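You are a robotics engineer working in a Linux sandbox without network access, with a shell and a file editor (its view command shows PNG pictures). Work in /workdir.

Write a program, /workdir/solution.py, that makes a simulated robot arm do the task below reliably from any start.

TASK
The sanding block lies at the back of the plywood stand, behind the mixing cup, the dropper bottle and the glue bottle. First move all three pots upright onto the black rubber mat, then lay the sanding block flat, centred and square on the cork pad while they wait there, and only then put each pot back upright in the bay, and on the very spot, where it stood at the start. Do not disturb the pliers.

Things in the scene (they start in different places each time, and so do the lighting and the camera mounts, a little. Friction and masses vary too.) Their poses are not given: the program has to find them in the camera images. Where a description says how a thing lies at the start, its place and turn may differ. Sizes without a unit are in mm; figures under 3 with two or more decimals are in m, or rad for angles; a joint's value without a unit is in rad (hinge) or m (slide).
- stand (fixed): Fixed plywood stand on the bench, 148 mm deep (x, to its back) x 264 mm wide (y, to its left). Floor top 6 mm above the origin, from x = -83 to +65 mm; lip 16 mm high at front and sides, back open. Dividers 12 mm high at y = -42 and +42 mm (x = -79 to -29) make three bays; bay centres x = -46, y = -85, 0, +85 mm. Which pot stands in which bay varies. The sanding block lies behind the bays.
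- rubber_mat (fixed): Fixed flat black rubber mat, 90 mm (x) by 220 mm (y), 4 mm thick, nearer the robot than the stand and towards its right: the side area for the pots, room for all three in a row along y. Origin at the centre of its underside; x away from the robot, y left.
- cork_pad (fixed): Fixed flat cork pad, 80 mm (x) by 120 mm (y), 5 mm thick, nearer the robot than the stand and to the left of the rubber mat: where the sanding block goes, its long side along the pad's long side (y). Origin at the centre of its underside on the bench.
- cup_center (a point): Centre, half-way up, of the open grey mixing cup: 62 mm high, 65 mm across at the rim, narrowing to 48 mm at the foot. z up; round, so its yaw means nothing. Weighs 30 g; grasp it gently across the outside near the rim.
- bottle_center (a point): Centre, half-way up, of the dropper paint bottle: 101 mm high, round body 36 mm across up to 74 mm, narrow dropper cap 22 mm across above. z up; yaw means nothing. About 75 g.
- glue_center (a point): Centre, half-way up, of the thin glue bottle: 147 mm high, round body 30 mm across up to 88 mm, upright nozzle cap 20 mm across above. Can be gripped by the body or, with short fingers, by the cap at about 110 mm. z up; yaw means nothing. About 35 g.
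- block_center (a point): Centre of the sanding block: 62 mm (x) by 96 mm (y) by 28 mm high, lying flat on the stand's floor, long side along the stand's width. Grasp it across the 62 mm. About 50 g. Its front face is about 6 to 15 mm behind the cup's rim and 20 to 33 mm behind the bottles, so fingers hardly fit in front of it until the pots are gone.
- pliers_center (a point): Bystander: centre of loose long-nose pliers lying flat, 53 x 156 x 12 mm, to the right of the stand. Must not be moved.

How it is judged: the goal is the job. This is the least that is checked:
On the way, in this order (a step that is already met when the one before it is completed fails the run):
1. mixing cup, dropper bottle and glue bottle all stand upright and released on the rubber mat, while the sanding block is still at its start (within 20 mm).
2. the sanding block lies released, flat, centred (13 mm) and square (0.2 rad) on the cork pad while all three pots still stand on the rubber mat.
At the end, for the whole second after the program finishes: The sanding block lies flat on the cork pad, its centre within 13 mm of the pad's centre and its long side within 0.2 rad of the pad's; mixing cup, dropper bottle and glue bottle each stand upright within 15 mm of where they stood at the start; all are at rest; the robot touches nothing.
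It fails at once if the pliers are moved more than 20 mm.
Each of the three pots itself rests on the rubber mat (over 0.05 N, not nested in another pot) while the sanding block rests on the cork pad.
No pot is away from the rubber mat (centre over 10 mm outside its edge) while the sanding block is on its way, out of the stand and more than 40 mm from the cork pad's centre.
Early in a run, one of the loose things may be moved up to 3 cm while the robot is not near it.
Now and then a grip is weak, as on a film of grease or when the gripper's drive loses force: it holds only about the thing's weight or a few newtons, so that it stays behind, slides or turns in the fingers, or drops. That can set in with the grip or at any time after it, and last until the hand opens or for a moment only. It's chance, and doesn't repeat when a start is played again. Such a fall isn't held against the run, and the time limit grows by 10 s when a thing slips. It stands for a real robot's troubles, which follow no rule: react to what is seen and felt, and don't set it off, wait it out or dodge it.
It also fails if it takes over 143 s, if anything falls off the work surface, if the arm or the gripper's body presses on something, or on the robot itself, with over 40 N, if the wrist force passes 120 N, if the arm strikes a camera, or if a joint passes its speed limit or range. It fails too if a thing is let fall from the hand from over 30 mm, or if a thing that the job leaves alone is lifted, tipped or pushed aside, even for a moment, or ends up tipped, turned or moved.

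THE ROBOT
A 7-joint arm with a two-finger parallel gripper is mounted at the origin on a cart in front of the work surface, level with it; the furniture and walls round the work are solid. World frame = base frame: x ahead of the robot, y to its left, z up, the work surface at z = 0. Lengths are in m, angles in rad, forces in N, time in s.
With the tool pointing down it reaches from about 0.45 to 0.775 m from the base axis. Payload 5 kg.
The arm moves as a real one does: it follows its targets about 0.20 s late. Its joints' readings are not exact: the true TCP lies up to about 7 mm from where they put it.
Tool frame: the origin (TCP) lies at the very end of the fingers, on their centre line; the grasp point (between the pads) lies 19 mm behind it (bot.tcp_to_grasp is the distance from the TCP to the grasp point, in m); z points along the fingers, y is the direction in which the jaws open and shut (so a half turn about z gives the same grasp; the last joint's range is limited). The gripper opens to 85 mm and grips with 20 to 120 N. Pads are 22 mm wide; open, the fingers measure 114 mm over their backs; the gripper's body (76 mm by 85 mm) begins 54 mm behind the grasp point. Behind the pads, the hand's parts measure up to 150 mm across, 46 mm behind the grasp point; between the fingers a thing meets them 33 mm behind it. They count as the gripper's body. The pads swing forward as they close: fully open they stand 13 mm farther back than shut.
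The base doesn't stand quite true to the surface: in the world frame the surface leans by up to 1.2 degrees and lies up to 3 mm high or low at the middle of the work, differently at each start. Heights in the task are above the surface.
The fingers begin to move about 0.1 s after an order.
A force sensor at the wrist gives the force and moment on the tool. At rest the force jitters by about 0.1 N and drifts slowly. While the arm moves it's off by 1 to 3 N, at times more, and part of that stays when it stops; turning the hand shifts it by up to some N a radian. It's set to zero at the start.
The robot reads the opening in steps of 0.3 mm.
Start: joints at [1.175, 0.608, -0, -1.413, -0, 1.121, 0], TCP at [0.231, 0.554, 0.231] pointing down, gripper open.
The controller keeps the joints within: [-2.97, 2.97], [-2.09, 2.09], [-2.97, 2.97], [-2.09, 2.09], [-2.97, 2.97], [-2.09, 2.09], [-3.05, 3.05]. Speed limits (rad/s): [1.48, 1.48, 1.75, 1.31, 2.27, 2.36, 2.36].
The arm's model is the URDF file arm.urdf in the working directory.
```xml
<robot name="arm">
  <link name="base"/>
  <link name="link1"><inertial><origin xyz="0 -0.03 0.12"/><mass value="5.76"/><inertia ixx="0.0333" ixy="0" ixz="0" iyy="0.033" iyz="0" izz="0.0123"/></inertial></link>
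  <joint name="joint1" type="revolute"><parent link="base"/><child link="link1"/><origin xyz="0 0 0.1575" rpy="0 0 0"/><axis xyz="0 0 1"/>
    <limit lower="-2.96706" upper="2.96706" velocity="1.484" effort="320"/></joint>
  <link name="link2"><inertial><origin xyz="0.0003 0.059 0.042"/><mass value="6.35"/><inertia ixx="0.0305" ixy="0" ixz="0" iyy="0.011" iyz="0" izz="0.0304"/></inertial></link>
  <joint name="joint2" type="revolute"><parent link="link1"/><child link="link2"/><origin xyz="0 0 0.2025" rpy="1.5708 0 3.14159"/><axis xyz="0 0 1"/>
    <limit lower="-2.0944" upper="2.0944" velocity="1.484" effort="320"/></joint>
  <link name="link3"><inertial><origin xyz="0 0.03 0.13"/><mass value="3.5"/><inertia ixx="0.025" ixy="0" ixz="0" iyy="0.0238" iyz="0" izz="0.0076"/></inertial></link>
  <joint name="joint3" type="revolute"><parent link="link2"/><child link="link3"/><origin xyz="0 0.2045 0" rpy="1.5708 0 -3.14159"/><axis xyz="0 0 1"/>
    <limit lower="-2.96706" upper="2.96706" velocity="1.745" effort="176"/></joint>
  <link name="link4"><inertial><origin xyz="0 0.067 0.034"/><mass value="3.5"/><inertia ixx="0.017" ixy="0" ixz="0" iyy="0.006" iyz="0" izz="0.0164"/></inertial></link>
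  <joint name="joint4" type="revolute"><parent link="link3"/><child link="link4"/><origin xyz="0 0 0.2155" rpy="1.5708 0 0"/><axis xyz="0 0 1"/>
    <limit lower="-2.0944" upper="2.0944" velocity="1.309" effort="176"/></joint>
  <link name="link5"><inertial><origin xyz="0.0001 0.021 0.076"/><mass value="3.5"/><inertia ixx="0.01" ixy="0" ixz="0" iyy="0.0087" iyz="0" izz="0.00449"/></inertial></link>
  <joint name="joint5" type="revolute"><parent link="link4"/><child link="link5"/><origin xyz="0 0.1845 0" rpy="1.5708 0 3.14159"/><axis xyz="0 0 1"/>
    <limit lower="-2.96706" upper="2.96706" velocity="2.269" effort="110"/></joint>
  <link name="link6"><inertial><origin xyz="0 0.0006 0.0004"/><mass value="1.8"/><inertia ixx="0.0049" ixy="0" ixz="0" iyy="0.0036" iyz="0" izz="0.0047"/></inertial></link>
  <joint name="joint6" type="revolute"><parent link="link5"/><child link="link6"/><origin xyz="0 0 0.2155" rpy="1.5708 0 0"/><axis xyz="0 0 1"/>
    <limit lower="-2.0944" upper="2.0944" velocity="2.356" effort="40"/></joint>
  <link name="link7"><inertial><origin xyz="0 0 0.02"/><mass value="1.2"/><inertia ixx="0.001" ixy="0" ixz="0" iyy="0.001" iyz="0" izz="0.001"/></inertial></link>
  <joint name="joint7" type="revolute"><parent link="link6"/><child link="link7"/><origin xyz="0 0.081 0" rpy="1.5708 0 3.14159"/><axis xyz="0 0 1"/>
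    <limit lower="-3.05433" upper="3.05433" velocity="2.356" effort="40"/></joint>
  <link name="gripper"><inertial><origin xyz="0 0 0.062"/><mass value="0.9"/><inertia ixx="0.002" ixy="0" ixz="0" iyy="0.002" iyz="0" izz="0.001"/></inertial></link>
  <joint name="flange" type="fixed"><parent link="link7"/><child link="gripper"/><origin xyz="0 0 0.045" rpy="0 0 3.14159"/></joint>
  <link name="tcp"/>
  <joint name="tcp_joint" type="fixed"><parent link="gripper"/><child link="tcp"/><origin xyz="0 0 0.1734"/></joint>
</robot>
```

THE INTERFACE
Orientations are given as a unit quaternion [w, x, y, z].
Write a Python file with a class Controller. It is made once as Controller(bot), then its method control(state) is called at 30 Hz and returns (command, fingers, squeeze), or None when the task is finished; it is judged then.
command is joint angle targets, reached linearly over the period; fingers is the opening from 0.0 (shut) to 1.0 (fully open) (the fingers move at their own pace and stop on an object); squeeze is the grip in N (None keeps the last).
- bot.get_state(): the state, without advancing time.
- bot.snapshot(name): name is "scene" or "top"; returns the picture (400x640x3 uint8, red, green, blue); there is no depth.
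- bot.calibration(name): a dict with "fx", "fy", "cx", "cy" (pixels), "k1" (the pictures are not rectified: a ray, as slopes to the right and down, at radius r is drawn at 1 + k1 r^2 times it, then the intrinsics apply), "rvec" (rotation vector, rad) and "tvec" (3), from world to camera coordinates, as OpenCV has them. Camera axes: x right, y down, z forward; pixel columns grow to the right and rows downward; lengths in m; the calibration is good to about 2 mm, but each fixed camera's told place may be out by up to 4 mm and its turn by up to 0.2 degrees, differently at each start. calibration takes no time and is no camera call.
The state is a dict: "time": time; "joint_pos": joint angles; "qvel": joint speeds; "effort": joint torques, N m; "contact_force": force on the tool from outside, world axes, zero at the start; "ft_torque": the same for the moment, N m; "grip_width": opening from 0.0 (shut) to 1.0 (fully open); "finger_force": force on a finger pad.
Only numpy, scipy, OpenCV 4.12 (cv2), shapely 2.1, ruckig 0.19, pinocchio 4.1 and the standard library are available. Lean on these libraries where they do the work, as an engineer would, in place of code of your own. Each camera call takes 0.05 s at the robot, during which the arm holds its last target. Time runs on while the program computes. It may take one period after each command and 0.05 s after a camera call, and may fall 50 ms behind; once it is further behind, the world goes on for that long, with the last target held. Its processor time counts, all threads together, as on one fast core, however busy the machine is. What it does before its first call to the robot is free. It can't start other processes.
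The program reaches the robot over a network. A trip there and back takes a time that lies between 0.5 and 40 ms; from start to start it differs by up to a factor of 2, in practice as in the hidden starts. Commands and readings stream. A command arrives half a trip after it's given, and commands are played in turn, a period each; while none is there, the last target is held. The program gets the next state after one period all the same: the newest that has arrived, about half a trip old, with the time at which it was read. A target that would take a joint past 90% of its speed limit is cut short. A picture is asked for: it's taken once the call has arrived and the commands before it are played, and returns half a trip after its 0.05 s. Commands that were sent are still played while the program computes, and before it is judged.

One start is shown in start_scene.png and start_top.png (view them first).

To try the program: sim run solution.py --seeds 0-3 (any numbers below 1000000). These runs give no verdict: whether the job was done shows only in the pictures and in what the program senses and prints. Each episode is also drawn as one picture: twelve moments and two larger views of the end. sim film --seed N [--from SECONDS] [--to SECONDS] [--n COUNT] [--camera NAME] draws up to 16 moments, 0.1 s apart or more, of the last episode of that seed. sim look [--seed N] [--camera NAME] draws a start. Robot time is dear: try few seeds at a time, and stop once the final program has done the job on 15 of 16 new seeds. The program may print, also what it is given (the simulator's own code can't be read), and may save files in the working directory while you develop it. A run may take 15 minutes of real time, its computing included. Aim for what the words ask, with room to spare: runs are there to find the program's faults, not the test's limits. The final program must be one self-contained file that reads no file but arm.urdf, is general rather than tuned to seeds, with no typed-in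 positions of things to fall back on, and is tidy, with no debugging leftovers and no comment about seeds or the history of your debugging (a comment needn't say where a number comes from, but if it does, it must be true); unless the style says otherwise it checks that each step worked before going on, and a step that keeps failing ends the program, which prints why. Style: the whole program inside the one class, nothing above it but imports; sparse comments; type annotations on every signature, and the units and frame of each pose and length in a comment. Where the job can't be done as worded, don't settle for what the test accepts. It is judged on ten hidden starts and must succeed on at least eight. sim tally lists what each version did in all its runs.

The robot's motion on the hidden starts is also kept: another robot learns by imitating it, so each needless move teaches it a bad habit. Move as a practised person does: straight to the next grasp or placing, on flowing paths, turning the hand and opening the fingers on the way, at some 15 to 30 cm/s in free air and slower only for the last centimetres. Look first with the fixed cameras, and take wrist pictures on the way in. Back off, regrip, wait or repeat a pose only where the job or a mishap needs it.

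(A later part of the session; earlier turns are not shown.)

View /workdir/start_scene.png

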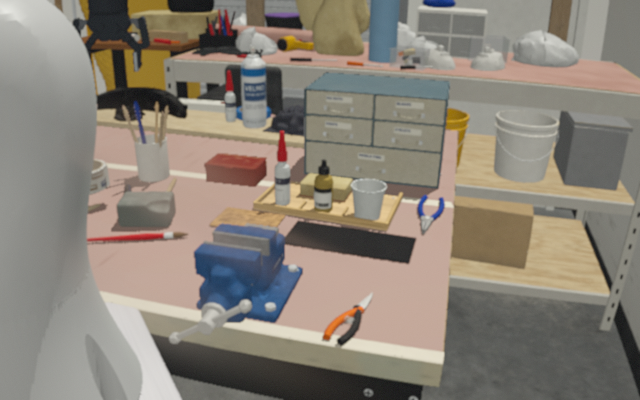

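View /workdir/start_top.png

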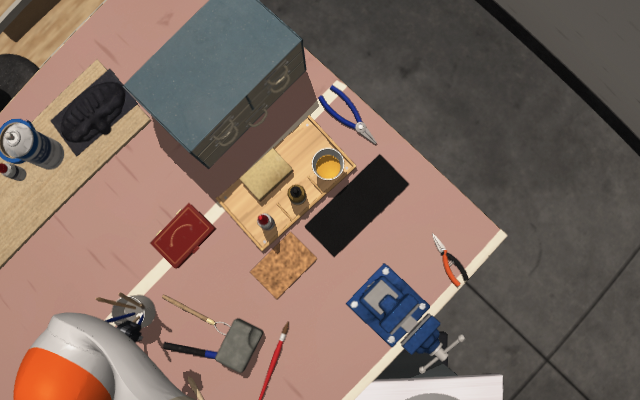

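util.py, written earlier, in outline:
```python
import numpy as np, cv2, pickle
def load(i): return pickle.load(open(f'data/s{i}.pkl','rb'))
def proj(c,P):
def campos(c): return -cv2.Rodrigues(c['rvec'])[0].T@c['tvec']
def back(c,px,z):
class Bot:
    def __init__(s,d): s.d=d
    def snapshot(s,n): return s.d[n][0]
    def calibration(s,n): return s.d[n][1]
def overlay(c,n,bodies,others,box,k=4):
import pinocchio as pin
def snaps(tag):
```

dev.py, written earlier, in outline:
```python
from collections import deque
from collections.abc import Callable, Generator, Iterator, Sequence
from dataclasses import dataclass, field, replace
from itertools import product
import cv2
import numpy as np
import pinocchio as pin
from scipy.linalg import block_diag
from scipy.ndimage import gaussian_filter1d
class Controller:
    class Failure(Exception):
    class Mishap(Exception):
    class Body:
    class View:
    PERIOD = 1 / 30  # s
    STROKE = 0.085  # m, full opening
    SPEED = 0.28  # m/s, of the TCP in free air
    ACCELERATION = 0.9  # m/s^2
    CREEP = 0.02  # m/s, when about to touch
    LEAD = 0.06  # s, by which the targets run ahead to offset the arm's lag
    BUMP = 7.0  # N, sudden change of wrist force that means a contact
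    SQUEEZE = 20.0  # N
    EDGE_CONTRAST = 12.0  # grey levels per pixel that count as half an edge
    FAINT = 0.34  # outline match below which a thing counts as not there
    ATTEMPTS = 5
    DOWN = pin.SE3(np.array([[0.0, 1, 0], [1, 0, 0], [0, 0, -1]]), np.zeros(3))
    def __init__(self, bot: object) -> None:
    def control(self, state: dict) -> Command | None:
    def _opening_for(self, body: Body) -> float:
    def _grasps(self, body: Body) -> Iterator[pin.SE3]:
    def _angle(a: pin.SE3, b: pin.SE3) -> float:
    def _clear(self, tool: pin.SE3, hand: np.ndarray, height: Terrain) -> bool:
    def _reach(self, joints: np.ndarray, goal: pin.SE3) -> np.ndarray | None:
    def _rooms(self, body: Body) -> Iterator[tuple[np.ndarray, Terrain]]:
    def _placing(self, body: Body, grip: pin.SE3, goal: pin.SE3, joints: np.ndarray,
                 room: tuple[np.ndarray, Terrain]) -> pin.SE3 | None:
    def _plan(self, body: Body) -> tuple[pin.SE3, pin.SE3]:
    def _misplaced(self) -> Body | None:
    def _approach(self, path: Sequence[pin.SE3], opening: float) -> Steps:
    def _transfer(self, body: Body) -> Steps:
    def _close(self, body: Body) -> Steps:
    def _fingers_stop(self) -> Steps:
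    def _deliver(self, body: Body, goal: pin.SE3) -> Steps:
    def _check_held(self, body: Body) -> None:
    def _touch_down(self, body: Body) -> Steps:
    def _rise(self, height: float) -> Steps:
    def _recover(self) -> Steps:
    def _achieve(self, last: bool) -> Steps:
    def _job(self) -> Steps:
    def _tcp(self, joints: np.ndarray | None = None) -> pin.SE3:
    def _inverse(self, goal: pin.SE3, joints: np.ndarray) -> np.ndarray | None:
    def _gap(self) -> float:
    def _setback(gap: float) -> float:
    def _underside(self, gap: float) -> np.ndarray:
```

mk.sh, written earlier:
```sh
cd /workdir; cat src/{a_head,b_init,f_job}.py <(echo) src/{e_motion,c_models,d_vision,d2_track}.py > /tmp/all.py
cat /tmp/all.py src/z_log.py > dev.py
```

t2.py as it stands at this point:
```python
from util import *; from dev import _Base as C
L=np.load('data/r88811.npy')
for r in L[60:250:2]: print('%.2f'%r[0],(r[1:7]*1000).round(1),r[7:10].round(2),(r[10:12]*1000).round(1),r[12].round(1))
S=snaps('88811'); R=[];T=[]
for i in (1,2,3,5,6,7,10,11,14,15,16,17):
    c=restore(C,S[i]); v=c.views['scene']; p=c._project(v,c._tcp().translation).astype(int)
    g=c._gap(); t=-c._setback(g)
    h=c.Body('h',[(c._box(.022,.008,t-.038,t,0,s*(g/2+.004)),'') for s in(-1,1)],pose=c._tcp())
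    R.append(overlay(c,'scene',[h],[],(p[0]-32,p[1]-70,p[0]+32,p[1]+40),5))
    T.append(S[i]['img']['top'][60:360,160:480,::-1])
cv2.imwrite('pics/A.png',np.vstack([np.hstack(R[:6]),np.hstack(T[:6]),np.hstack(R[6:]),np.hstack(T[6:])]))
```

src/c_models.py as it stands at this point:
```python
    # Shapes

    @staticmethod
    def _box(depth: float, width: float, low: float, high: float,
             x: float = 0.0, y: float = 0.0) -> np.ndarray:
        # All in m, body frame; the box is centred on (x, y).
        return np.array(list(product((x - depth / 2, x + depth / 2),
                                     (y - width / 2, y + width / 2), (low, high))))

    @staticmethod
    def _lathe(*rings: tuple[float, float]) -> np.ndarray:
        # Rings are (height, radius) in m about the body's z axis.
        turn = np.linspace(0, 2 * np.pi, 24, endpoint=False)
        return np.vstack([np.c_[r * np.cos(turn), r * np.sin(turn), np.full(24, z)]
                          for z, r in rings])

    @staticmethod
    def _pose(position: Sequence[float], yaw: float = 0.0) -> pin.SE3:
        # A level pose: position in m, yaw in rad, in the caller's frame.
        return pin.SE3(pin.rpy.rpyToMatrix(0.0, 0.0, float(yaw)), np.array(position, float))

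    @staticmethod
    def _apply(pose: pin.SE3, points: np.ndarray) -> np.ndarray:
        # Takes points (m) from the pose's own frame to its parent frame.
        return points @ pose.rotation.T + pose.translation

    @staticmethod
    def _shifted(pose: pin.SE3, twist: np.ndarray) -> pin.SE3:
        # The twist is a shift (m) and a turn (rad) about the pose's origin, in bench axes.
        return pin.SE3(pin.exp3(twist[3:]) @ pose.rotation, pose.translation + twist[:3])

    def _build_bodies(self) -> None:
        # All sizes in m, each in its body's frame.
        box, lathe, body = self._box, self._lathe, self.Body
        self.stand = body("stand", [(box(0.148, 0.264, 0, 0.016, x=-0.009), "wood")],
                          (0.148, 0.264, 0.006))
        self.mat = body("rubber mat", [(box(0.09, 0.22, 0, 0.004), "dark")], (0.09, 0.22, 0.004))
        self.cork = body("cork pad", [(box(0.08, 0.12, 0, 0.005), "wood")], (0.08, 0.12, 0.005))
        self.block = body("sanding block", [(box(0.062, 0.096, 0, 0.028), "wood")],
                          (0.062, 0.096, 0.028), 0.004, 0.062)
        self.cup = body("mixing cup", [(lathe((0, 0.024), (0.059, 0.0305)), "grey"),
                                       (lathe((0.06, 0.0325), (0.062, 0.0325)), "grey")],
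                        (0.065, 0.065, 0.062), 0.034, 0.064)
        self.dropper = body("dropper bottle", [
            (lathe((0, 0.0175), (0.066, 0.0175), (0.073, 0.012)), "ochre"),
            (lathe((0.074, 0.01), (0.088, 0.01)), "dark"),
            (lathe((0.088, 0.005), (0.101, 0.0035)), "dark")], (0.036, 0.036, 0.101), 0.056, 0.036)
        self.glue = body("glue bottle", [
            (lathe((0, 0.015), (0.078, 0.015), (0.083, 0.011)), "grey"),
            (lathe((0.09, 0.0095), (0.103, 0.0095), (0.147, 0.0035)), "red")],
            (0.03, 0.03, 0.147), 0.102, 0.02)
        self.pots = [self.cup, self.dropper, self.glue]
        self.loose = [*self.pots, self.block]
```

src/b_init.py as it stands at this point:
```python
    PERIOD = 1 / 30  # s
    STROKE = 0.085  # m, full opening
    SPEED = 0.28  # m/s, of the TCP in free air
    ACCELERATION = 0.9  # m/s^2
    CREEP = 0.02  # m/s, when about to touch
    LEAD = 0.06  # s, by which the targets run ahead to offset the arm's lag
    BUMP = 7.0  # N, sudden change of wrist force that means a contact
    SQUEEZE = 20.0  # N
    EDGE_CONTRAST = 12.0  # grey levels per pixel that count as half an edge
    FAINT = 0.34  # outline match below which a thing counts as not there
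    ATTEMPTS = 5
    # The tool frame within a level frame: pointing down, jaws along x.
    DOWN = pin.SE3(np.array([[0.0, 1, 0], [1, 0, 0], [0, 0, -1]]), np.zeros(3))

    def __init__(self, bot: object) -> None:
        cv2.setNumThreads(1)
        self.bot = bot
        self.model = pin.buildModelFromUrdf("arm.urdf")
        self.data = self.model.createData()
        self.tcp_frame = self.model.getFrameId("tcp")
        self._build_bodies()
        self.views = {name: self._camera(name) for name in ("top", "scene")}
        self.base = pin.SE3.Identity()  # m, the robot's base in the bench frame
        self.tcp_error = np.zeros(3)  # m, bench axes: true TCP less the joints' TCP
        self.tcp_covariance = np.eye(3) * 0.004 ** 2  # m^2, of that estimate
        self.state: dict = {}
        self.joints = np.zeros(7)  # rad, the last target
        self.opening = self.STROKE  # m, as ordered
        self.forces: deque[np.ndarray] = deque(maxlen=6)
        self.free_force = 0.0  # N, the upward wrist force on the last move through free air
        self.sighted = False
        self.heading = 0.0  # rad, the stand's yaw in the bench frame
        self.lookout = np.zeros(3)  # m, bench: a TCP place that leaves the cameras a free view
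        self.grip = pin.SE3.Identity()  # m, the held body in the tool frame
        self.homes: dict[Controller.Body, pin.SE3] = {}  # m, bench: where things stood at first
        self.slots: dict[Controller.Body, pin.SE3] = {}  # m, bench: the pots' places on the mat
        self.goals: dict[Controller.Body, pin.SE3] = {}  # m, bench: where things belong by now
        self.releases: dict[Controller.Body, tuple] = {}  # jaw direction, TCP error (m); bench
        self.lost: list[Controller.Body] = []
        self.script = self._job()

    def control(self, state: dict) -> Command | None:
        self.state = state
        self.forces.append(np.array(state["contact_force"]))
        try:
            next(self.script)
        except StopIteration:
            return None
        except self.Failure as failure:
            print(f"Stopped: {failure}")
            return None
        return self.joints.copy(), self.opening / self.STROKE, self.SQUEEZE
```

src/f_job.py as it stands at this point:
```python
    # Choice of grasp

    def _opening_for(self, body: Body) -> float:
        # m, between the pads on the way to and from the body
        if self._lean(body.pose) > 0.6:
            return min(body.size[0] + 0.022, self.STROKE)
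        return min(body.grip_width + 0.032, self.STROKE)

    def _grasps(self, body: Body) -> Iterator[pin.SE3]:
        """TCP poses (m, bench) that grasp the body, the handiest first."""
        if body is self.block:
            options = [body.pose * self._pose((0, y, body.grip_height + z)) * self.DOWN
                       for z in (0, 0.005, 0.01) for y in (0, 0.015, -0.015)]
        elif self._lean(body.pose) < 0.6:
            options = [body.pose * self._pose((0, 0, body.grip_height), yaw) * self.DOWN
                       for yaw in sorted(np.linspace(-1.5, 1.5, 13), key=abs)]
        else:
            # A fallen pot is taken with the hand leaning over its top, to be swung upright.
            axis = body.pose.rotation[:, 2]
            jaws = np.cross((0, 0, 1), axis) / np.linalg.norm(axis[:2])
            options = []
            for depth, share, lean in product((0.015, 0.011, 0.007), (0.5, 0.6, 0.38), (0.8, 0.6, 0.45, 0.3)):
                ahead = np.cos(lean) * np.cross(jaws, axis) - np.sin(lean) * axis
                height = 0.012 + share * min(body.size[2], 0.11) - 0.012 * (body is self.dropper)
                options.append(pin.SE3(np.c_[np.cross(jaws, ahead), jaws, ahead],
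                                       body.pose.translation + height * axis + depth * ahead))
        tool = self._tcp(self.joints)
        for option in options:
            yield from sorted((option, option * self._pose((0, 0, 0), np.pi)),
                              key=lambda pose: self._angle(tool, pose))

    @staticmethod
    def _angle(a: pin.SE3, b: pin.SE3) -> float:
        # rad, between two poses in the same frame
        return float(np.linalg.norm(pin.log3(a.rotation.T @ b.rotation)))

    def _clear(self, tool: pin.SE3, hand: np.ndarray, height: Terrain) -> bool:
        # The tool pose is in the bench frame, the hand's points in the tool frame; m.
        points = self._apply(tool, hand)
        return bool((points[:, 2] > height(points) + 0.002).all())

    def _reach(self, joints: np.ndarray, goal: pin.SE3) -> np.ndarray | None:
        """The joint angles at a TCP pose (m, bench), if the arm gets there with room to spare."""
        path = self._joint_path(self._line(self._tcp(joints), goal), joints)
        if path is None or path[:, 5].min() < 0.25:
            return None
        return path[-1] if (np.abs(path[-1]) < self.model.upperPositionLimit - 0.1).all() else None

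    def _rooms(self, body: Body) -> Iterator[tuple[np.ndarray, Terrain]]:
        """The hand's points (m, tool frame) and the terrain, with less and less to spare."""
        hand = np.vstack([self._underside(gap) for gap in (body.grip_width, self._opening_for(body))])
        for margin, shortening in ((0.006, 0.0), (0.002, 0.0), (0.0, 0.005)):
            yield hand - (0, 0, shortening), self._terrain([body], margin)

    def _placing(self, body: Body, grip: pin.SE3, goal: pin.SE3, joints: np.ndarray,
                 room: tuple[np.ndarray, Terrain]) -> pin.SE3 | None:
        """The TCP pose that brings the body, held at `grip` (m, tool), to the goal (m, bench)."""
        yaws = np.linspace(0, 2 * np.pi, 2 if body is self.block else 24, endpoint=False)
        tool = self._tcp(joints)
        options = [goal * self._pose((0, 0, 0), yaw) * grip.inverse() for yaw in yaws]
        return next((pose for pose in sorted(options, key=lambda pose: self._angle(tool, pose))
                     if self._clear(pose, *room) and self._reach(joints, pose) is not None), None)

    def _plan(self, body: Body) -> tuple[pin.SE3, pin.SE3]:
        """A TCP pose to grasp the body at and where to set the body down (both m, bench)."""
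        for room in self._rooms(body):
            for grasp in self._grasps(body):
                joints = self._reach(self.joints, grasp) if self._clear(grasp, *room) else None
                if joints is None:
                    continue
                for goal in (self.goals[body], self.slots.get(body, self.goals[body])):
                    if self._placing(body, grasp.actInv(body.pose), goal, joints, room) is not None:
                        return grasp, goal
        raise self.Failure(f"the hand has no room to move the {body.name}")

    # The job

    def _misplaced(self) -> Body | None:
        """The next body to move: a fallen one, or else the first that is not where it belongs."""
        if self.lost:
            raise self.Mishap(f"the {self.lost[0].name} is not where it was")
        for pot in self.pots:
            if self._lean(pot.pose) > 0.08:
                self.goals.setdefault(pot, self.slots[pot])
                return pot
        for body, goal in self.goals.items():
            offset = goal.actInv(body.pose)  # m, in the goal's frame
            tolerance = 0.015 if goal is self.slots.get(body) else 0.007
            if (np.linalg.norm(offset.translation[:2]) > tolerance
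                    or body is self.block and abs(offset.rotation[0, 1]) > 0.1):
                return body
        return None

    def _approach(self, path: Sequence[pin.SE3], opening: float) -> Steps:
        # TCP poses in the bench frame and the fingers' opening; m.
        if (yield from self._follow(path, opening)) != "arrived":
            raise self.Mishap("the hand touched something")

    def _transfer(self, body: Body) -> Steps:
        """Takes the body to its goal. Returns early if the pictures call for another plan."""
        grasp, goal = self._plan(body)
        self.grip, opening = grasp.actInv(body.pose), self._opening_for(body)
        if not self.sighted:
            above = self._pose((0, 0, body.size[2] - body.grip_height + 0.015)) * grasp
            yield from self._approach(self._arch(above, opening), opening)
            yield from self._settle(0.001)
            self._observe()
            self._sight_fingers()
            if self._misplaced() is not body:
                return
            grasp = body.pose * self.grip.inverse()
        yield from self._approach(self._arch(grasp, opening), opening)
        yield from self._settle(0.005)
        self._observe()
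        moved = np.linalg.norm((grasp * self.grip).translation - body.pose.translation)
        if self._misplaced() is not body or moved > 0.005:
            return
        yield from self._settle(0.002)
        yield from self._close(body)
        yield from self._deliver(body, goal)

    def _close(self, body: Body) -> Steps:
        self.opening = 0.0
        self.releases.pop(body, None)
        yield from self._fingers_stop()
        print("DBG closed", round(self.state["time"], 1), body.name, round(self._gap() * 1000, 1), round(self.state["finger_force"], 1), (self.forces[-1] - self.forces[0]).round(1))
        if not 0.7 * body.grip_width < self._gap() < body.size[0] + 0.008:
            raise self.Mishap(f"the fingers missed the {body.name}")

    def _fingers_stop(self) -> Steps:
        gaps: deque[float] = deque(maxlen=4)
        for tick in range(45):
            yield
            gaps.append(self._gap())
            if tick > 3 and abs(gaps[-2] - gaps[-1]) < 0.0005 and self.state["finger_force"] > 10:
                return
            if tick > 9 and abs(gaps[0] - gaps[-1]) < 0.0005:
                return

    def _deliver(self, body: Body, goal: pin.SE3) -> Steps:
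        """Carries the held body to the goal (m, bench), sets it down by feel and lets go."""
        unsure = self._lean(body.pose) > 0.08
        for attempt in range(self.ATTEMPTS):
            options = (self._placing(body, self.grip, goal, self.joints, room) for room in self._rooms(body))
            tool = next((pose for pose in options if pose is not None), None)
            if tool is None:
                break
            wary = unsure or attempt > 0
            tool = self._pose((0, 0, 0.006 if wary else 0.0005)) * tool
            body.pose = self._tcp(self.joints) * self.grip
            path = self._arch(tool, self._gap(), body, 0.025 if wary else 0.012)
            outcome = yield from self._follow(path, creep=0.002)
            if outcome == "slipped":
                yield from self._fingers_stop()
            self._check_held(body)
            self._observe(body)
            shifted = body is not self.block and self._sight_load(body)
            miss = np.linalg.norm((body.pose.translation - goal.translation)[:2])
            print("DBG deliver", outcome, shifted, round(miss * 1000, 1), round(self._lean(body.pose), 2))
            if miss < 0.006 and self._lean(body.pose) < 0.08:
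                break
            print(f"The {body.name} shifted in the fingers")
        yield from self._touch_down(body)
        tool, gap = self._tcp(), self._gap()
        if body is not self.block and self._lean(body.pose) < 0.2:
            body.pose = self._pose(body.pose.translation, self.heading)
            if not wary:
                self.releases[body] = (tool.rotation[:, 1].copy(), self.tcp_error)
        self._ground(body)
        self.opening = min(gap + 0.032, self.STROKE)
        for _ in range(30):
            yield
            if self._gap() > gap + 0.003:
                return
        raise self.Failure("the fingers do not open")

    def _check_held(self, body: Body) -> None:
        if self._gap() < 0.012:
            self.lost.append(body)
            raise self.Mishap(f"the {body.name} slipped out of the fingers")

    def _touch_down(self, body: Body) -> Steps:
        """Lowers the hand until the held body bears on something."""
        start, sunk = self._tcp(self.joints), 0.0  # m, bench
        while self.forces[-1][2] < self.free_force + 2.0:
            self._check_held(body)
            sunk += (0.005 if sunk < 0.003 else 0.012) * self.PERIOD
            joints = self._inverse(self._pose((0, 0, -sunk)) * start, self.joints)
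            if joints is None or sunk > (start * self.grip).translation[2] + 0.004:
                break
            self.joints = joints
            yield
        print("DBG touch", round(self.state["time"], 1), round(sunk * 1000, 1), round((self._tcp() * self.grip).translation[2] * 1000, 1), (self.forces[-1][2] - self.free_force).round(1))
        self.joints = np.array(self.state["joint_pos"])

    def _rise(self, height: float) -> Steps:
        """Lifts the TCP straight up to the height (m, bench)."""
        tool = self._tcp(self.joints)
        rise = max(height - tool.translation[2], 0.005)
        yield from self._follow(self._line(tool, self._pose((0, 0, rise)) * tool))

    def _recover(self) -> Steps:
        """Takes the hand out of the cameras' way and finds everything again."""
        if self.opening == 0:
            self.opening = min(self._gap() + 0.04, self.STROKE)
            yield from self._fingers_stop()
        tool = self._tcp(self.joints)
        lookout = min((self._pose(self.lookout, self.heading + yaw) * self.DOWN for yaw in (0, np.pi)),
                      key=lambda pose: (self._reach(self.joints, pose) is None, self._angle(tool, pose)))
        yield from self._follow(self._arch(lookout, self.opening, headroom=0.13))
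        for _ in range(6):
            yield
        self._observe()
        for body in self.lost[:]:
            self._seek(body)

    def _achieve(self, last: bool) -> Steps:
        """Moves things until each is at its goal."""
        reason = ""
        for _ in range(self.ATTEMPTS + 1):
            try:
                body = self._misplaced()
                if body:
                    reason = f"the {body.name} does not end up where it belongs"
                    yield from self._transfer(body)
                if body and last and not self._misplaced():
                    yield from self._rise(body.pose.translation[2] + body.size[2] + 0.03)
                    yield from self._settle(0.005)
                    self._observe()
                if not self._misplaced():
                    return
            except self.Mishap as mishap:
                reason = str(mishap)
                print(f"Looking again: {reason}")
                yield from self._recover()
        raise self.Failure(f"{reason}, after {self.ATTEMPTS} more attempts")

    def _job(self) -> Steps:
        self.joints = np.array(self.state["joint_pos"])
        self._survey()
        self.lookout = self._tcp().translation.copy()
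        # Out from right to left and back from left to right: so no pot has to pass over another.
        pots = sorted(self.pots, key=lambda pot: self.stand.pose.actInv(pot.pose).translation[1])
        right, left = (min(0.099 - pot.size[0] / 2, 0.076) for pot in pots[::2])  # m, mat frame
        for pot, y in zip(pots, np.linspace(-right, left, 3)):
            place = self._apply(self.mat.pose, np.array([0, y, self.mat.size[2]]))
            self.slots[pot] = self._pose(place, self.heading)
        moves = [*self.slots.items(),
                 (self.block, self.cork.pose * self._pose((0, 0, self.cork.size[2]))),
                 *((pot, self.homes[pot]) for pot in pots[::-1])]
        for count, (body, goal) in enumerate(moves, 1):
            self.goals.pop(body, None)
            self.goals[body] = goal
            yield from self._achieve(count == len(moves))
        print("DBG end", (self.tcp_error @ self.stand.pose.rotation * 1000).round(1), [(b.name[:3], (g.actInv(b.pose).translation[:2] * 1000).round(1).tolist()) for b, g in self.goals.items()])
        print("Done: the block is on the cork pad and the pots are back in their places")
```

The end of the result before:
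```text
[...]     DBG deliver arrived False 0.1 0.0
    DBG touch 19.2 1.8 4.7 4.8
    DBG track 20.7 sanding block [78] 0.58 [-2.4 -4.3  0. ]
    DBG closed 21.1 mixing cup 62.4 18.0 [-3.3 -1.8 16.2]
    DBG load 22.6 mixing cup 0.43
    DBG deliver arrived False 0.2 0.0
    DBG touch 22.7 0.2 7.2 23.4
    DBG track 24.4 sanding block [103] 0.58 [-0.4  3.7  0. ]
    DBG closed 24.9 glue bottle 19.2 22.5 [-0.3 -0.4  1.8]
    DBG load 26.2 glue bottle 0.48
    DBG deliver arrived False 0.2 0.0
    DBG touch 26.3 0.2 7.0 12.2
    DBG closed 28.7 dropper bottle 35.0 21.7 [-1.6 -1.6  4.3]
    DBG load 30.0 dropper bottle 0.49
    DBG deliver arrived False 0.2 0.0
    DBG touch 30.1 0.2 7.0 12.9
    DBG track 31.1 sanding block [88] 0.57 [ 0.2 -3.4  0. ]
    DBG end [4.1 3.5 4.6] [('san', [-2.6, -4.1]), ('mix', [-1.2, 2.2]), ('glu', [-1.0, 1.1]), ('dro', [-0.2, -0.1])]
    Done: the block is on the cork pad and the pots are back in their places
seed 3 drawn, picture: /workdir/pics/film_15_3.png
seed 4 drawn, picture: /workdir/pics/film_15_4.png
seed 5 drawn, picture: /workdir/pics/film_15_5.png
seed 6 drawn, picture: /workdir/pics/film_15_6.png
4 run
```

```bash
cd /workdir; cat > t5.py <<'E'
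from util import *; from dev import _Base as C
R=[]
for tag in('88811','08198','39243','64303','53875','53657','73636'):
    S=snaps(tag); L=np.load(f'data/r{tag}.npy'); c=restore(C,S[3])
    n=c.stand.pose.rotation.T@c.base.rotation[:,2]
    print(tag,'world up in stand frame',(n[:2]*1000).round(1),'base shift at work',((c._apply(c.base,c.stand.pose.translation)-c.stand.pose.translation)@c.stand.pose.rotation*1000).round(1))
    V=c.views; c=restore(C,S[1]); c.bot.d={k:(S[0]['img'][k],0) for k in V}; c._snap('top','scene'); o=''
    from dataclasses import replace
    for b in [c.mat,*c.loose]:
        q=replace(b); c._polish(q,list(c.views.values()),c._screens()[1:],[.004]*3+[0]*3); o+=' %s %.1f'%(b.name[:3],(q.pose.translation-b.pose.translation)[2]*1000)
    print('   dz',o)
    for cc in (c,restore(C,S[-1])):
        cc._fit(cc.block,[cc.views['top']],[],.008,.08)
        p=cc._project(cc.views['top'],cc.block.pose.translation).astype(int); R.append(overlay(cc,'top',[cc.block,cc.cork],[],(p[0]-40,p[1]-40,p[0]+40,p[1]+40),6))
cv2.imwrite('pics/A.png',np.vstack([np.hstack(R[2:6]),np.hstack(R[6:10]),np.hstack(R[10:14])]))
L=np.load('data/r53657.npy')
for r in L[85:215:2]: print('%.2f'%r[0],(r[1:7]*1000).round(1),r[7:10].round(2),(r[10:12]*1000).round(1),r[12].round(1))
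E
python3 t5.py
```

View /workdir/pics/A.png

```text
88811 world up in stand frame [-5.2  7. ] base shift at work [ 0.  -0.  -0.4]
   dz  rub -0.5 mix 2.5 dro -0.5 glu 1.3 san 0.5
08198 world up in stand frame [-12.2  10.6] base shift at work [-0.   0.   1.7]
   dz  rub -0.4 mix 0.9 dro -1.2 glu 0.0 san 0.0
39243 world up in stand frame [2.3 9.1] base shift at work [0.  0.  0.1]
   dz  rub -0.3 mix 1.6 dro -0.1 glu 0.4 san 0.0
64303 world up in stand frame [-3.3 -7.2] base shift at work [-0.  -0.   2.5]
   dz  rub -0.5 mix 0.6 dro -1.6 glu -0.3 san 1.3
53875 world up in stand frame [-16.3   3.6] base shift at work [-0.   0.   1.3]
   dz  rub -0.5 mix 0.6 dro -0.6 glu -0.4 san 0.6
53657 world up in stand frame [-9.1  6. ] base shift at work [-0.   0.   2.5]
   dz  rub -0.7 mix 0.2 dro -0.9 glu 1.0 san 3.5
73636 world up in stand frame [-17.6   9.9] base shift at work [ 0.  -0.   0.3]
   dz  rub -0.4 mix 1.6 dro -0.0 glu 0.2 san 0.0
3.43 [575.8 175.4  85.  575.6 175.8  88.3] [-0.92 -1.19 -0.04] [85.1 85. ] 0.0
3.50 [576.2 174.8  77.4 575.7 175.8  88.2] [-0.93 -1.25  0.22] [85.1 85. ] 0.0
3.57 [576.7 173.9  65.9 575.8 175.7  87.3] [-0.79 -1.17  0.99] [85.1 85. ] 0.0
3.63 [577.2 172.9  53.9 576.  175.4  84.5] [-1.22 -0.85  1.26] [85.1 85. ] 0.0
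3.70 [577.5 172.3  46.3 576.4 175.   78.7] [-0.5  -0.53  1.3 ] [85.1 85. ] 0.0
3.77 [577.7 172.   42.5 576.7 174.3  70.3] [-0.31 -1.67  0.49] [85.1 85. ] 0.0
3.83 [577.8 171.9  40.5 577.1 173.6  61.4] [-0.4  -1.75 -1.31] [85.1 85. ] 0.0
3.90 [577.8 171.9  40.  577.3 173.   53.9] [-0.58 -0.8  -1.8 ] [85.1 85. ] 0.0
3.97 [577.8 171.9  40.  577.4 172.5  48.3] [-0.54 -1.14 -0.63] [85.1 85. ] 0.0
4.03 [577.8 171.9  40.  577.7 172.   41.1] [-0.3  -1.48 -0.35] [85.1  0. ] 0.0
4.32 [577.8 171.9  40.  577.7 171.9  40.3] [-0.91 -1.28  0.01] [85.1  0. ] 0.0
4.38 [577.8 171.9  40.  577.8 171.9  40.2] [-0.71 -1.19  0.1 ] [84.6  0. ] 0.0
4.45 [577.8 171.9  40.  577.8 171.9  40.1] [-0.74 -1.03  0.19] [76.1  0. ] 0.0
4.52 [577.8 171.9  40.  577.8 171.9  40. ] [-0.83 -1.24  0.27] [67.1  0. ] 0.1
4.58 [577.8 171.9  41.8 577.8 171.9  40.3] [-4.37 -2.47 11.98] [63.  0.] 19.0
4.65 [577.7 171.8  46.3 577.8 171.9  40.3] [-3.92 -2.44 10.87] [63.  0.] 19.2
4.72 [577.3 170.   54.6 577.8 171.9  40.6] [-0.65 -1.1  -0.8 ] [62.7  0. ] 22.0
4.78 [575.9 164.4  60.7 577.7 171.8  42. ] [-1.28 -1.34 -1.52] [62.7  0. ] 22.0
4.85 [573.7 155.4  63.9 577.5 171.4  45.8] [-1.42  0.15 -1.52] [62.7  0. ] 22.0
4.92 [570.3 141.6  65.1 577.  169.4  51. ] [-0.66  0.36 -0.97] [62.7  0. ] 22.0
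4.98 [566.  124.1  64.2 576.1 165.2  56. ] [-0.92  0.72 -0.05] [62.7  0. ] 22.0
5.05 [561.4 105.4  61.6 574.4 157.7  59.8] [-0.65  1.58 -0.1 ] [62.7  0. ] 22.0
5.12 [557.   87.6  58.1 571.8 146.5  62. ] [0.05 1.3  0.68] [62.7  0. ] 22.0
5.18 [553.1  72.   54.1 568.5 132.2  62.4] [ 0.06 -0.71  1.11] [62.7  0. ] 22.0
5.25 [550.3  60.7  50.2 564.8 116.   61.3] [-0.8  -0.42  0.67] [62.7  0. ] 22.0
5.32 [548.6  53.8  46.7 560.8  99.6  58.9] [-0.57 -1.33  0.05] [62.7  0. ] 22.0
5.38 [547.8  50.5  43.6 557.1  84.5  55.9] [-0.93 -1.75 -0.96] [62.7  0. ] 22.0
5.45 [547.6  49.5  41.4 553.9  72.1  52.5] [-1.24 -2.23 -1.51] [62.7  0. ] 22.0
5.52 [547.5  49.3  40.  551.5  63.   49.2] [-1.4  -2.4  -0.51] [62.7  0. ] 22.0
5.58 [547.5  49.3  38.9 549.8  57.   46.2] [-0.37 -2.02 -1.02] [62.7  0. ] 22.0
5.65 [547.5  49.3  38.5 548.8  53.5  43.7] [-1.38 -1.81 -0.9 ] [62.7  0. ] 22.0
5.72 [547.5  49.3  38.5 548.2  51.5  41.8] [-0.82 -1.17 -0.38] [62.7  0. ] 22.0
5.78 [547.5  49.3  38.3 547.6  49.6  39. ] [-0.71 -1.32 -0.25] [62.7  0. ] 22.0
6.05 [547.5  49.3  38.  547.5  49.3  38.6] [-0.58 -1.03 -0.45] [62.7  0. ] 22.0
6.12 [547.5  49.3  37.7 547.5  49.3  38.5] [-0.69 -0.95 -0.4 ] [62.7  0. ] 22.0
6.18 [547.5  49.3  37.3 547.5  49.3  38.4] [-0.66 -1.14 -0.25] [62.7  0. ] 22.0
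6.25 [547.5  49.3  37.  547.5  49.3  38.1] [-0.66 -1.06 -0.33] [62.7  0. ] 22.0
6.32 [547.5  49.3  36.7 547.5  49.3  37.8] [-0.93 -0.98 -0.36] [62.7  0. ] 22.0
6.38 [547.5  49.3  36.3 547.5  49.3  37.5] [-0.73 -1.07 -0.32] [62.7  0. ] 22.0
6.45 [547.5  49.3  36.  547.5  49.3  37.2] [-0.73 -1.13 -0.34] [62.7  0. ] 22.0
6.52 [547.5  49.3  35.7 547.5  49.3  36.9] [-0.63 -1.04 -0.32] [62.7  0. ] 22.0
6.58 [547.5  49.3  35.3 547.5  49.2  36.6] [-0.69 -1.04 -0.19] [62.7  0. ] 22.0
6.65 [547.5  49.3  34.5 547.5  49.3  36.2] [-0.49 -1.05 -0.23] [62.7  0. ] 22.0
6.72 [547.6  49.2  35.9 547.6  49.2  35.9] [-1.27 -2.02  7.55] [62.7 85. ] 22.4
6.78 [547.6  49.2  35.9 547.7  49.2  35.7] [-4.97 -2.31 22.06] [62.7 85. ] 23.1
6.85 [547.6  49.2  35.9 547.7  49.2  35.7] [-1.99 -1.63  7.62] [63.2 85. ] 6.3
6.92 [547.6  49.2  39.3 547.6  49.2  35.6] [-0.81 -1.16 -0.2 ] [72. 85.] 0.0
6.98 [547.5  49.4  46.5 547.6  49.2  35.8] [-0.74 -1.22 -0.66] [80.7 85. ] 0.0
7.05 [547.3  50.7  58.  547.5  49.2  36.8] [-0.69 -1.19 -0.89] [84.9 85. ] 0.0
7.12 [546.6  55.6  72.4 547.4  49.3  39.6] [-1.17 -1.71 -1.56] [85.1 85. ] 0.0
7.18 [545.   65.2  87.3 547.4  49.7  45.4] [-1.53 -1.38 -1.54] [85.1 85. ] 0.0
7.25 [542.9  78.2 101.2 547.2  51.3  54.3] [-0.45 -2.97 -0.6 ] [85.1 85. ] 0.0
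7.32 [540.6  92.5 113.3 546.7  55.4  65.7] [-0.75 -2.52 -0.27] [85.1 85. ] 0.0
7.38 [538.2 107.6 124.1 545.8  62.7  78.5] [ 0.05 -3.32 -0.21] [85.1 85. ] 0.0
7.45 [535.7 123.3 133.9 544.4  72.8  91.4] [-0.42 -3.05  0.17] [85.1 85. ] 0.0
7.52 [533.1 139.5 142.8 542.6  85.1 103.6] [-0.73 -1.65  0.64] [85.1 85. ] 0.0
7.58 [530.4 156.2 150.7 540.5  98.8 115.1] [-0.73 -2.69  0.15] [85.1 52. ] 0.0
7.65 [527.7 173.4 157.2 538.2 113.5 125.5] [-0.55 -1.81  0.23] [85.1 52. ] 0.0
7.72 [524.9 190.9 161.8 535.8 129.  135.1] [-0.22 -1.59  0.3 ] [80.5 52. ] 0.0
7.78 [522.4 206.6 162.8 533.2 145.2 143.5] [-0.45 -1.8   0.95] [71.7 52. ] 0.0
7.85 [520.6 217.7 160.1 530.6 161.9 150.7] [-0.64 -2.17  0.39] [62.4 52. ] 0.0
7.92 [519.5 224.8 154.6 527.9 178.5 155.9] [ 0.61 -0.83  0.66] [53.1 52. ] 0.0
7.98 [518.7 229.6 146.2 525.4 193.6 158.4] [-0.82  0.15  1.11] [52. 52.] 0.0
8.05 [518.2 232.3 133.8 523.2 206.1 157.9] [0.17 0.49 1.09] [52. 52.] 0.0
8.12 [518.1 233.1 121.7 521.5 215.7 154.6] [-0.46 -0.78  1.21] [52. 52.] 0.0
```

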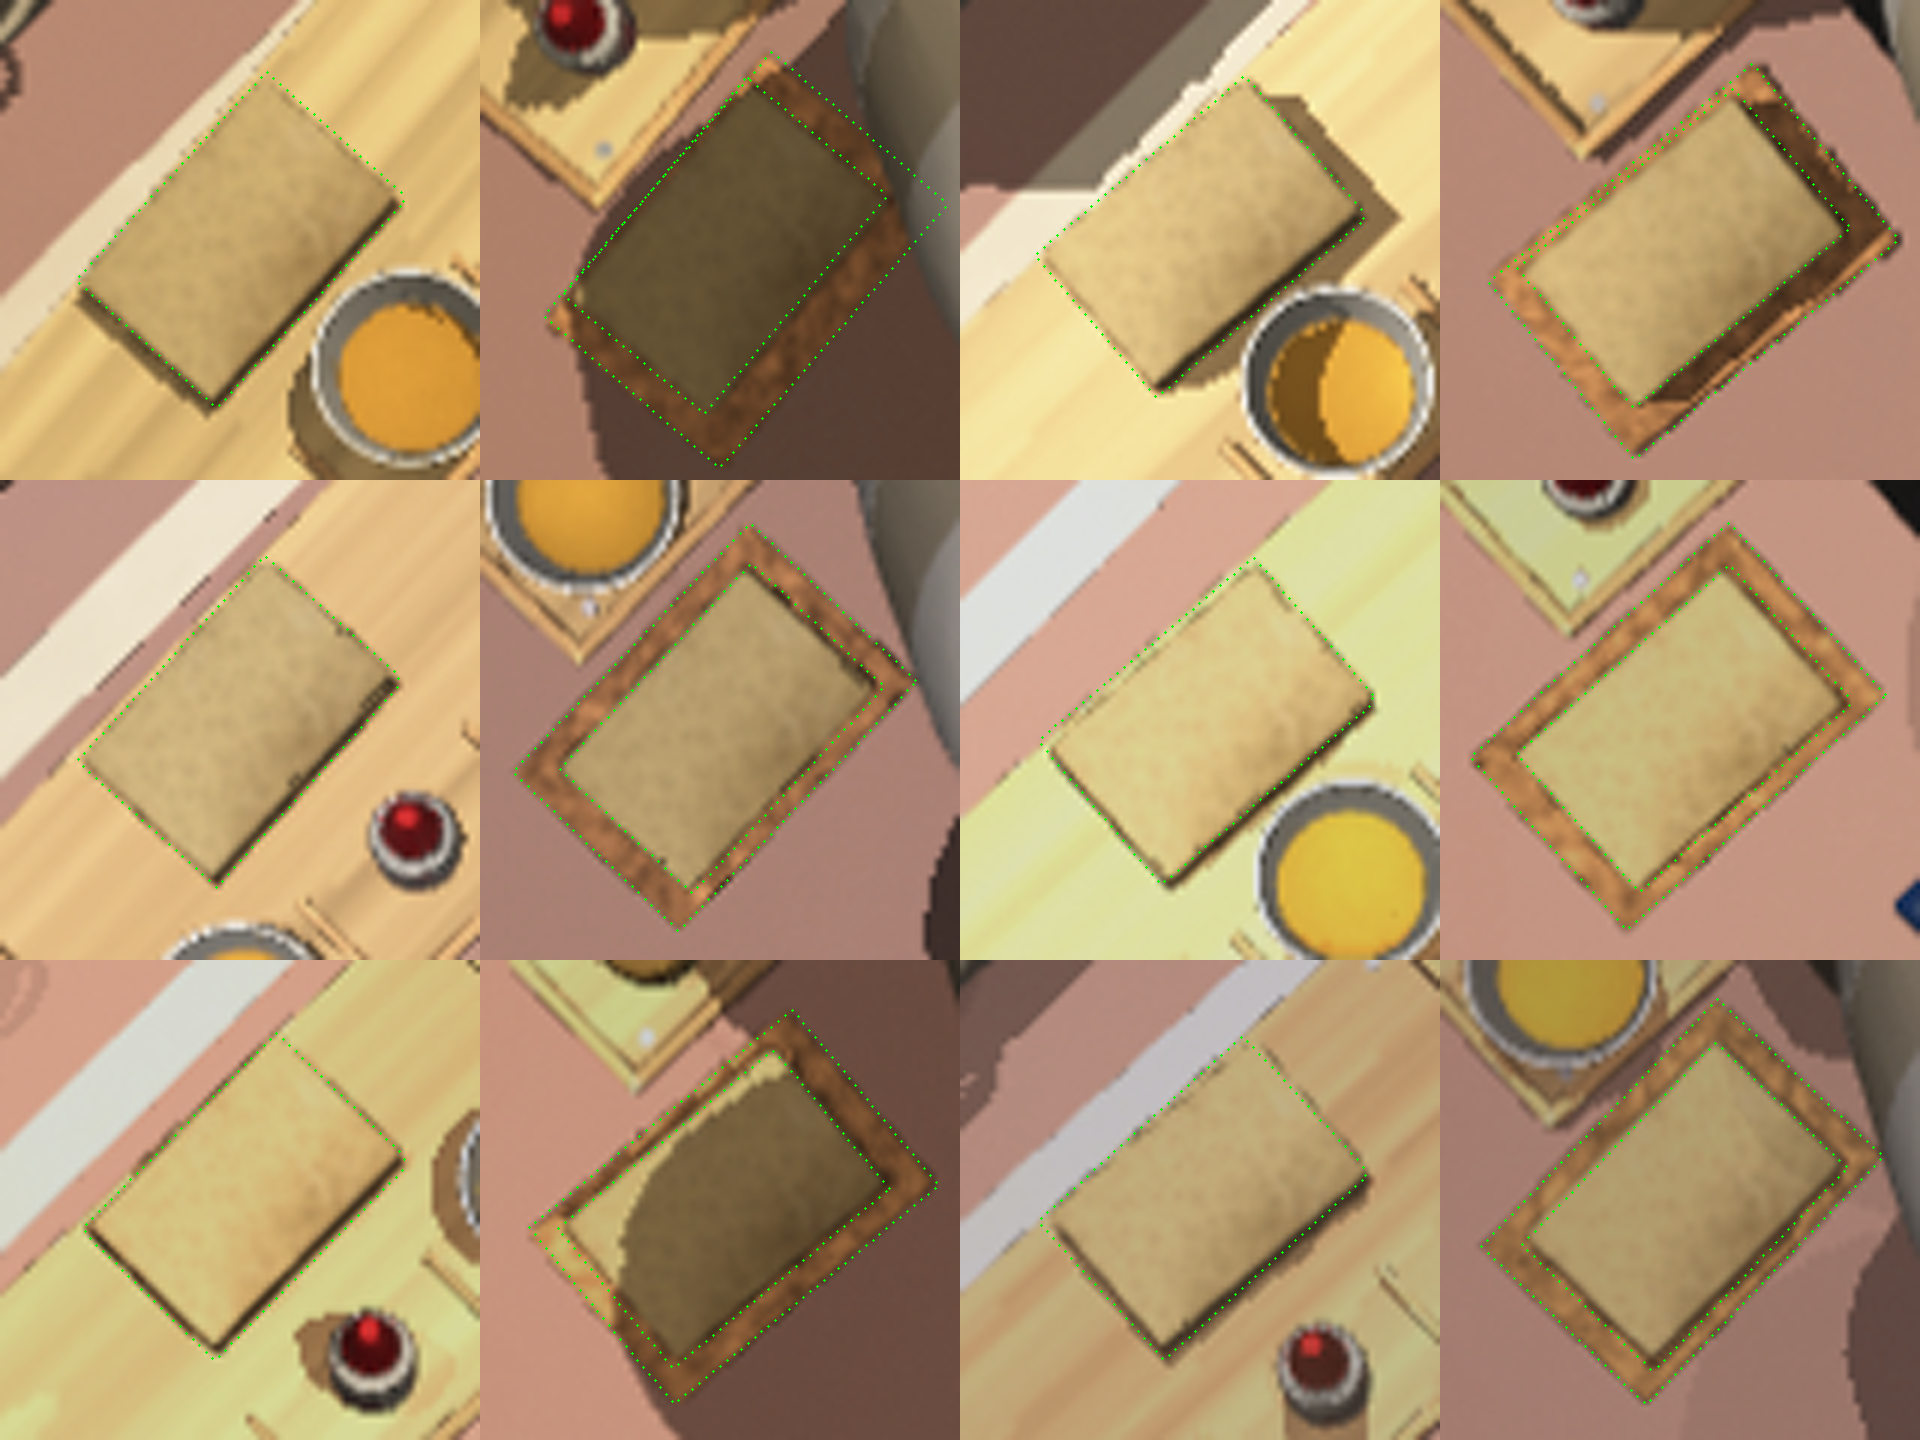

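```bash
cd /workdir; python3 - <<'E'
def sub(p,*pairs):
    s=open(p).read()
    for a,b in zip(pairs[::2],pairs[1::2]):
        assert a in s,a
        s=s.replace(a,b)
    open(p,'w').write(s)
sub('src/c_models.py','[(box(0.062, 0.096, 0, 0.028), "wood")]','[(box(0.06, 0.094, 0, 0.027), "wood")]')
sub('src/b_init.py','LEAD = 0.06','LEAD = 0.09','        self.lost:','        self.dips: dict[Controller.Body, float] = {}  # m, felt less expected height on the mat\n        self.lost:')
sub('src/f_job.py','''            tool = self._pose((0, 0, 0.006 if wary else 0.0005)) * tool
''','''            tool = self._pose((0, 0, 0.007 if wary else self._hover(body, goal))) * tool
''','''            if not wary:
''','''            self.dips.pop(body, None)
            if not wary and goal is self.slots[body]:
                dip = (tool * self.grip).translation[2] - goal.translation[2]
                self.dips[body] = float(np.clip(dip, -0.005, 0.001))
            if not wary:
''','''    def _check_held(''','''    def _hover(self, body: Body, goal: pin.SE3) -> float:
        """The height (m) above the goal (m, bench) from which to feel for the surface."""
        if body is self.block:
            return 0.003
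        if goal is self.slots[body]:
            return 0.001 + max(self.dips.values(), default=0.0)
        return 0.0008 - self.dips.get(body, -0.003)

    def _check_held(''','(0.005 if sunk < 0.003 else 0.012)','(0.007 if sunk < 0.01 else 0.012)')
E
cat > ed.py <<'E'
def sub(p,*pairs):
    s=open(p).read()
    for a,b in zip(pairs[::2],pairs[1::2]):
        assert a in s,a
        s=s.replace(a,b)
    open(p,'w').write(s)
E
bash mk.sh; cp dev.py touch.py; cat >> touch.py <<'E'
    def _close(s,body):
        g=s._pose(s.mat.pose.translation+(0,0,.016),s.heading)*s.DOWN
        yield from s._follow(s._arch(g,.002),.002)
        for _ in range(20): yield
        f=s.forces[-1][2]
        for k in range(150):
            s.joints=s._inverse(s._pose((0,0,-k*.00015))*g,s.joints); yield
            if s.forces[-1][2]>f+2: break
        print('TOUCH z',s._tcp().translation[2],'expected .004; err',s.tcp_error)
        raise s.Failure('end of touch test')
E
sim run touch.py --seeds 3-5 | grep -E "TOUCH|fingers"
python3 -c "
from util import *
L=np.load('data/r53657.npy')
for r in L[(L[:,0]>18)&(L[:,0]<20.1)][::2]: print('%.2f'%r[0],(r[4:7]*1000).round(1),r[7:10].round(2),(r[10:12]*1000).round(1),r[12].round(1),r[13:])"
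sim run dev.py --seeds 7-10 | grep -vE "load|deliver arrived False|drawn"
```

```text
    DBG fingers 0.49 [-3.1 -7.2]
    TOUCH z 0.006169001381770856 expected .004; err [-0.00118412  0.00330548  0.00642297]
    DBG fingers 0.5 [-7.3 -3.1]
    TOUCH z 0.007824135452349862 expected .004; err [-0.0048943   0.00495024  0.00278501]
    DBG fingers 0.54 [-4.2 -6.3]
    TOUCH z 0.006196079641396295 expected .004; err [-0.00200811  0.00393511  0.00562892]
seed 7: ran (33.29 s, 1.08 s of it while the program computed)
  peaks (forces smoothed over 0.04 s; joint_speed as a share of its limit): {'wrist_N': 37.09, 'joint_speed': 0.64}
  printed:
    tag 28443
    DBG fingers 0.45 [-2.8 -5.4]
    DBG closed 4.5 glue bottle 19.2 23.7 [ 0.2  0.  -0.2]
    DBG touch 6.4 4.0 2.5 5.9
    DBG track 8.4 glue bottle [51, 141] 0.66 [ 3.  -1.1 -0. ]
    DBG closed 8.8 dropper bottle 35.0 20.0 [-0.6 -0.4  4.1]
    DBG touch 10.6 2.8 2.1 13.9
    DBG closed 12.8 mixing cup 63.0 19.0 [-2.7 -1.4 12.4]
    DBG touch 14.4 1.6 3.1 5.5
    DBG closed 16.6 sanding block 61.6 21.0 [-0.7 -0.6  3.9]
    DBG touch 19.1 6.5 3.0 20.9
    DBG closed 21.1 mixing cup 63.0 19.3 [-1.3 -0.2 10.9]
    DBG touch 22.8 1.4 7.5 4.6
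    DBG closed 24.9 dropper bottle 35.0 22.1 [-0.8 -0.9  3.8]
    DBG touch 26.7 2.8 7.3 10.6
    DBG closed 29.1 glue bottle 19.2 23.1 [0.1 0.2 0.4]
    DBG touch 30.8 2.6 7.1 3.1
    DBG end [3.7 3.3 4.2] [('san', [-1.3, 0.9]), ('mix', [-1.7, 1.2]), ('dro', [0.0, 0.7]), ('glu', [-0.1, -0.1])]
    Done: the block is on the cork pad and the pots are back in their places
seed 8: ran (16.23 s, 0.95 s of it while the program computed)
  peaks (forces smoothed over 0.04 s; joint_speed as a share of its limit): {'wrist_N': 17.62, 'joint_speed': 0.47}
  printed:
    tag 35095
    DBG fingers 0.48 [-3.9 -6.4]
    DBG closed 4.4 glue bottle 19.2 23.4 [-0.  -0.1  0.2]
    DBG touch 6.3 3.7 2.7 9.2
    DBG closed 8.7 dropper bottle 35.0 22.0 [-0.  -0.2  3. ]
    DBG track 10.1 sanding block [101] 0.59 [-1.5 -3.4  0. ]
    DBG touch 10.4 2.3 2.8 2.6
    DBG closed 12.6 mixing cup 63.2 18.5 [-2.9 -1.9 14. ]
    DBG touch 14.2 1.2 3.6 2.4
    Stopped: the hand has no room to move the sanding block
seed 9: ran (32.17 s, 1.07 s of it while the program computed)
  peaks (forces smoothed over 0.04 s; joint_speed as a share of its limit): {'wrist_N': 21.68, 'joint_speed': 0.66}
  printed:
    tag 85305
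    DBG track 3.1 glue bottle [0, 112] 0.63 [-3.1 -0.4 -0. ]
    DBG fingers 0.54 [-2.8 -8.5]
    DBG closed 4.5 glue bottle 19.2 22.8 [-0.  -0.1 -0.3]
    DBG touch 6.2 2.6 3.8 6.5
    DBG track 8.1 dropper bottle [9, 87] 0.64 [-7.  -1.7 -0. ]
    DBG track 8.1 glue bottle [57, 135] 0.69 [ 7.4 -1.4 -0. ]
    DBG closed 8.5 mixing cup 62.4 19.3 [-2.1 -1.1 11.1]
    DBG touch 10.3 2.8 3.5 10.8
    DBG closed 12.4 dropper bottle 35.0 21.6 [-0.6 -0.3  3.6]
    DBG touch 13.9 0.2 5.1 7.5
    DBG closed 16.2 sanding block 61.3 22.3 [-0.2  0.1  2.7]
    DBG touch 18.1 1.6 7.6 2.7
    DBG closed 19.9 dropper bottle 35.0 21.6 [-0.6 -0.5  4. ]
    DBG   turned 0 [ 0.002  0.    -0.008] 0.5462247467041016
    DBG deliver arrived True 1.9 0.0
    DBG touch 21.6 1.9 13.2 4.3
    DBG closed 23.8 mixing cup 62.4 18.6 [-3.5 -1.7 13.6]
    DBG touch 25.5 3.0 5.7 4.4
    DBG closed 27.9 glue bottle 19.4 21.7 [-1.4 -1.5  3.3]
    DBG touch 29.6 3.0 5.4 7.7
    DBG end [8.1 3.4 6.1] [('san', [-0.1, 0.8]), ('dro', [-0.6, 1.2]), ('mix', [-0.6, 1.5]), ('glu', [-0.2, -0.1])]
    Done: the block is on the cork pad and the pots are back in their places
seed 10: ran (34.23 s, 1.26 s of it while the program computed)
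  peaks (forces smoothed over 0.04 s; joint_speed as a share of its limit): {'wrist_N': 36.3, 'joint_speed': 0.62}
  printed:
    tag 17828
    DBG track 3.2 mixing cup [0, 81] 0.39 [4.9 0.9 0. ]
    DBG track 3.2 sanding block [63] 0.48 [ 3.9  1.6 -0. ]
    DBG fingers 0.47 [-4.2 -5.9]
    DBG track 4.2 mixing cup [0, 60] 0.41 [-1.9 -0.7 -0. ]
    DBG track 4.2 sanding block [72] 0.48 [-3.9  1.7  0. ]
    DBG closed 4.6 mixing cup 63.0 19.3 [-2.8 -1.1 10.7]
    DBG track 6.0 sanding block [100] 0.6 [-0.1 -3.4  0. ]
    DBG touch 6.4 2.6 3.9 6.0
    DBG track 8.3 mixing cup [56, 126] 0.61 [ 4.8 -1.7 -0. ]
    DBG closed 8.8 glue bottle 19.2 23.8 [-0.1 -0.2 -0.3]
    DBG touch 10.9 4.9 1.5 7.6
    DBG closed 13.3 dropper bottle 35.0 20.7 [-0.5 -0.6  3.9]
    DBG touch 15.2 2.8 3.5 6.8
    DBG closed 17.5 sanding block 61.3 22.4 [0.1 0.1 3.3]
    DBG touch 19.5 3.0 6.4 10.9
    DBG closed 21.6 dropper bottle 35.0 21.0 [-0.2  0.1  4. ]
    DBG touch 23.3 1.9 6.7 4.8
    DBG closed 25.7 glue bottle 19.2 22.4 [-0.3 -0.2  1.3]
    DBG touch 27.7 4.2 6.6 5.7
    DBG closed 30.1 mixing cup 63.0 19.4 [-2.2 -0.7 10.4]
    DBG track 31.5 sanding block [100] 0.43 [-0.3  3.1  0. ]
    DBG touch 31.7 0.2 7.0 3.1
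    DBG track 32.6 mixing cup [0, 94] 0.39 [ 4.2  1.8 -0. ]
    DBG end [5.1 5.1 3.8] [('san', [-0.6, 2.6]), ('dro', [-0.5, 1.1]), ('glu', [-0.8, 0.8]), ('mix', [-0.1, -0.1])]
    Done: the block is on the cork pad and the pots are back in their places
4 run
```

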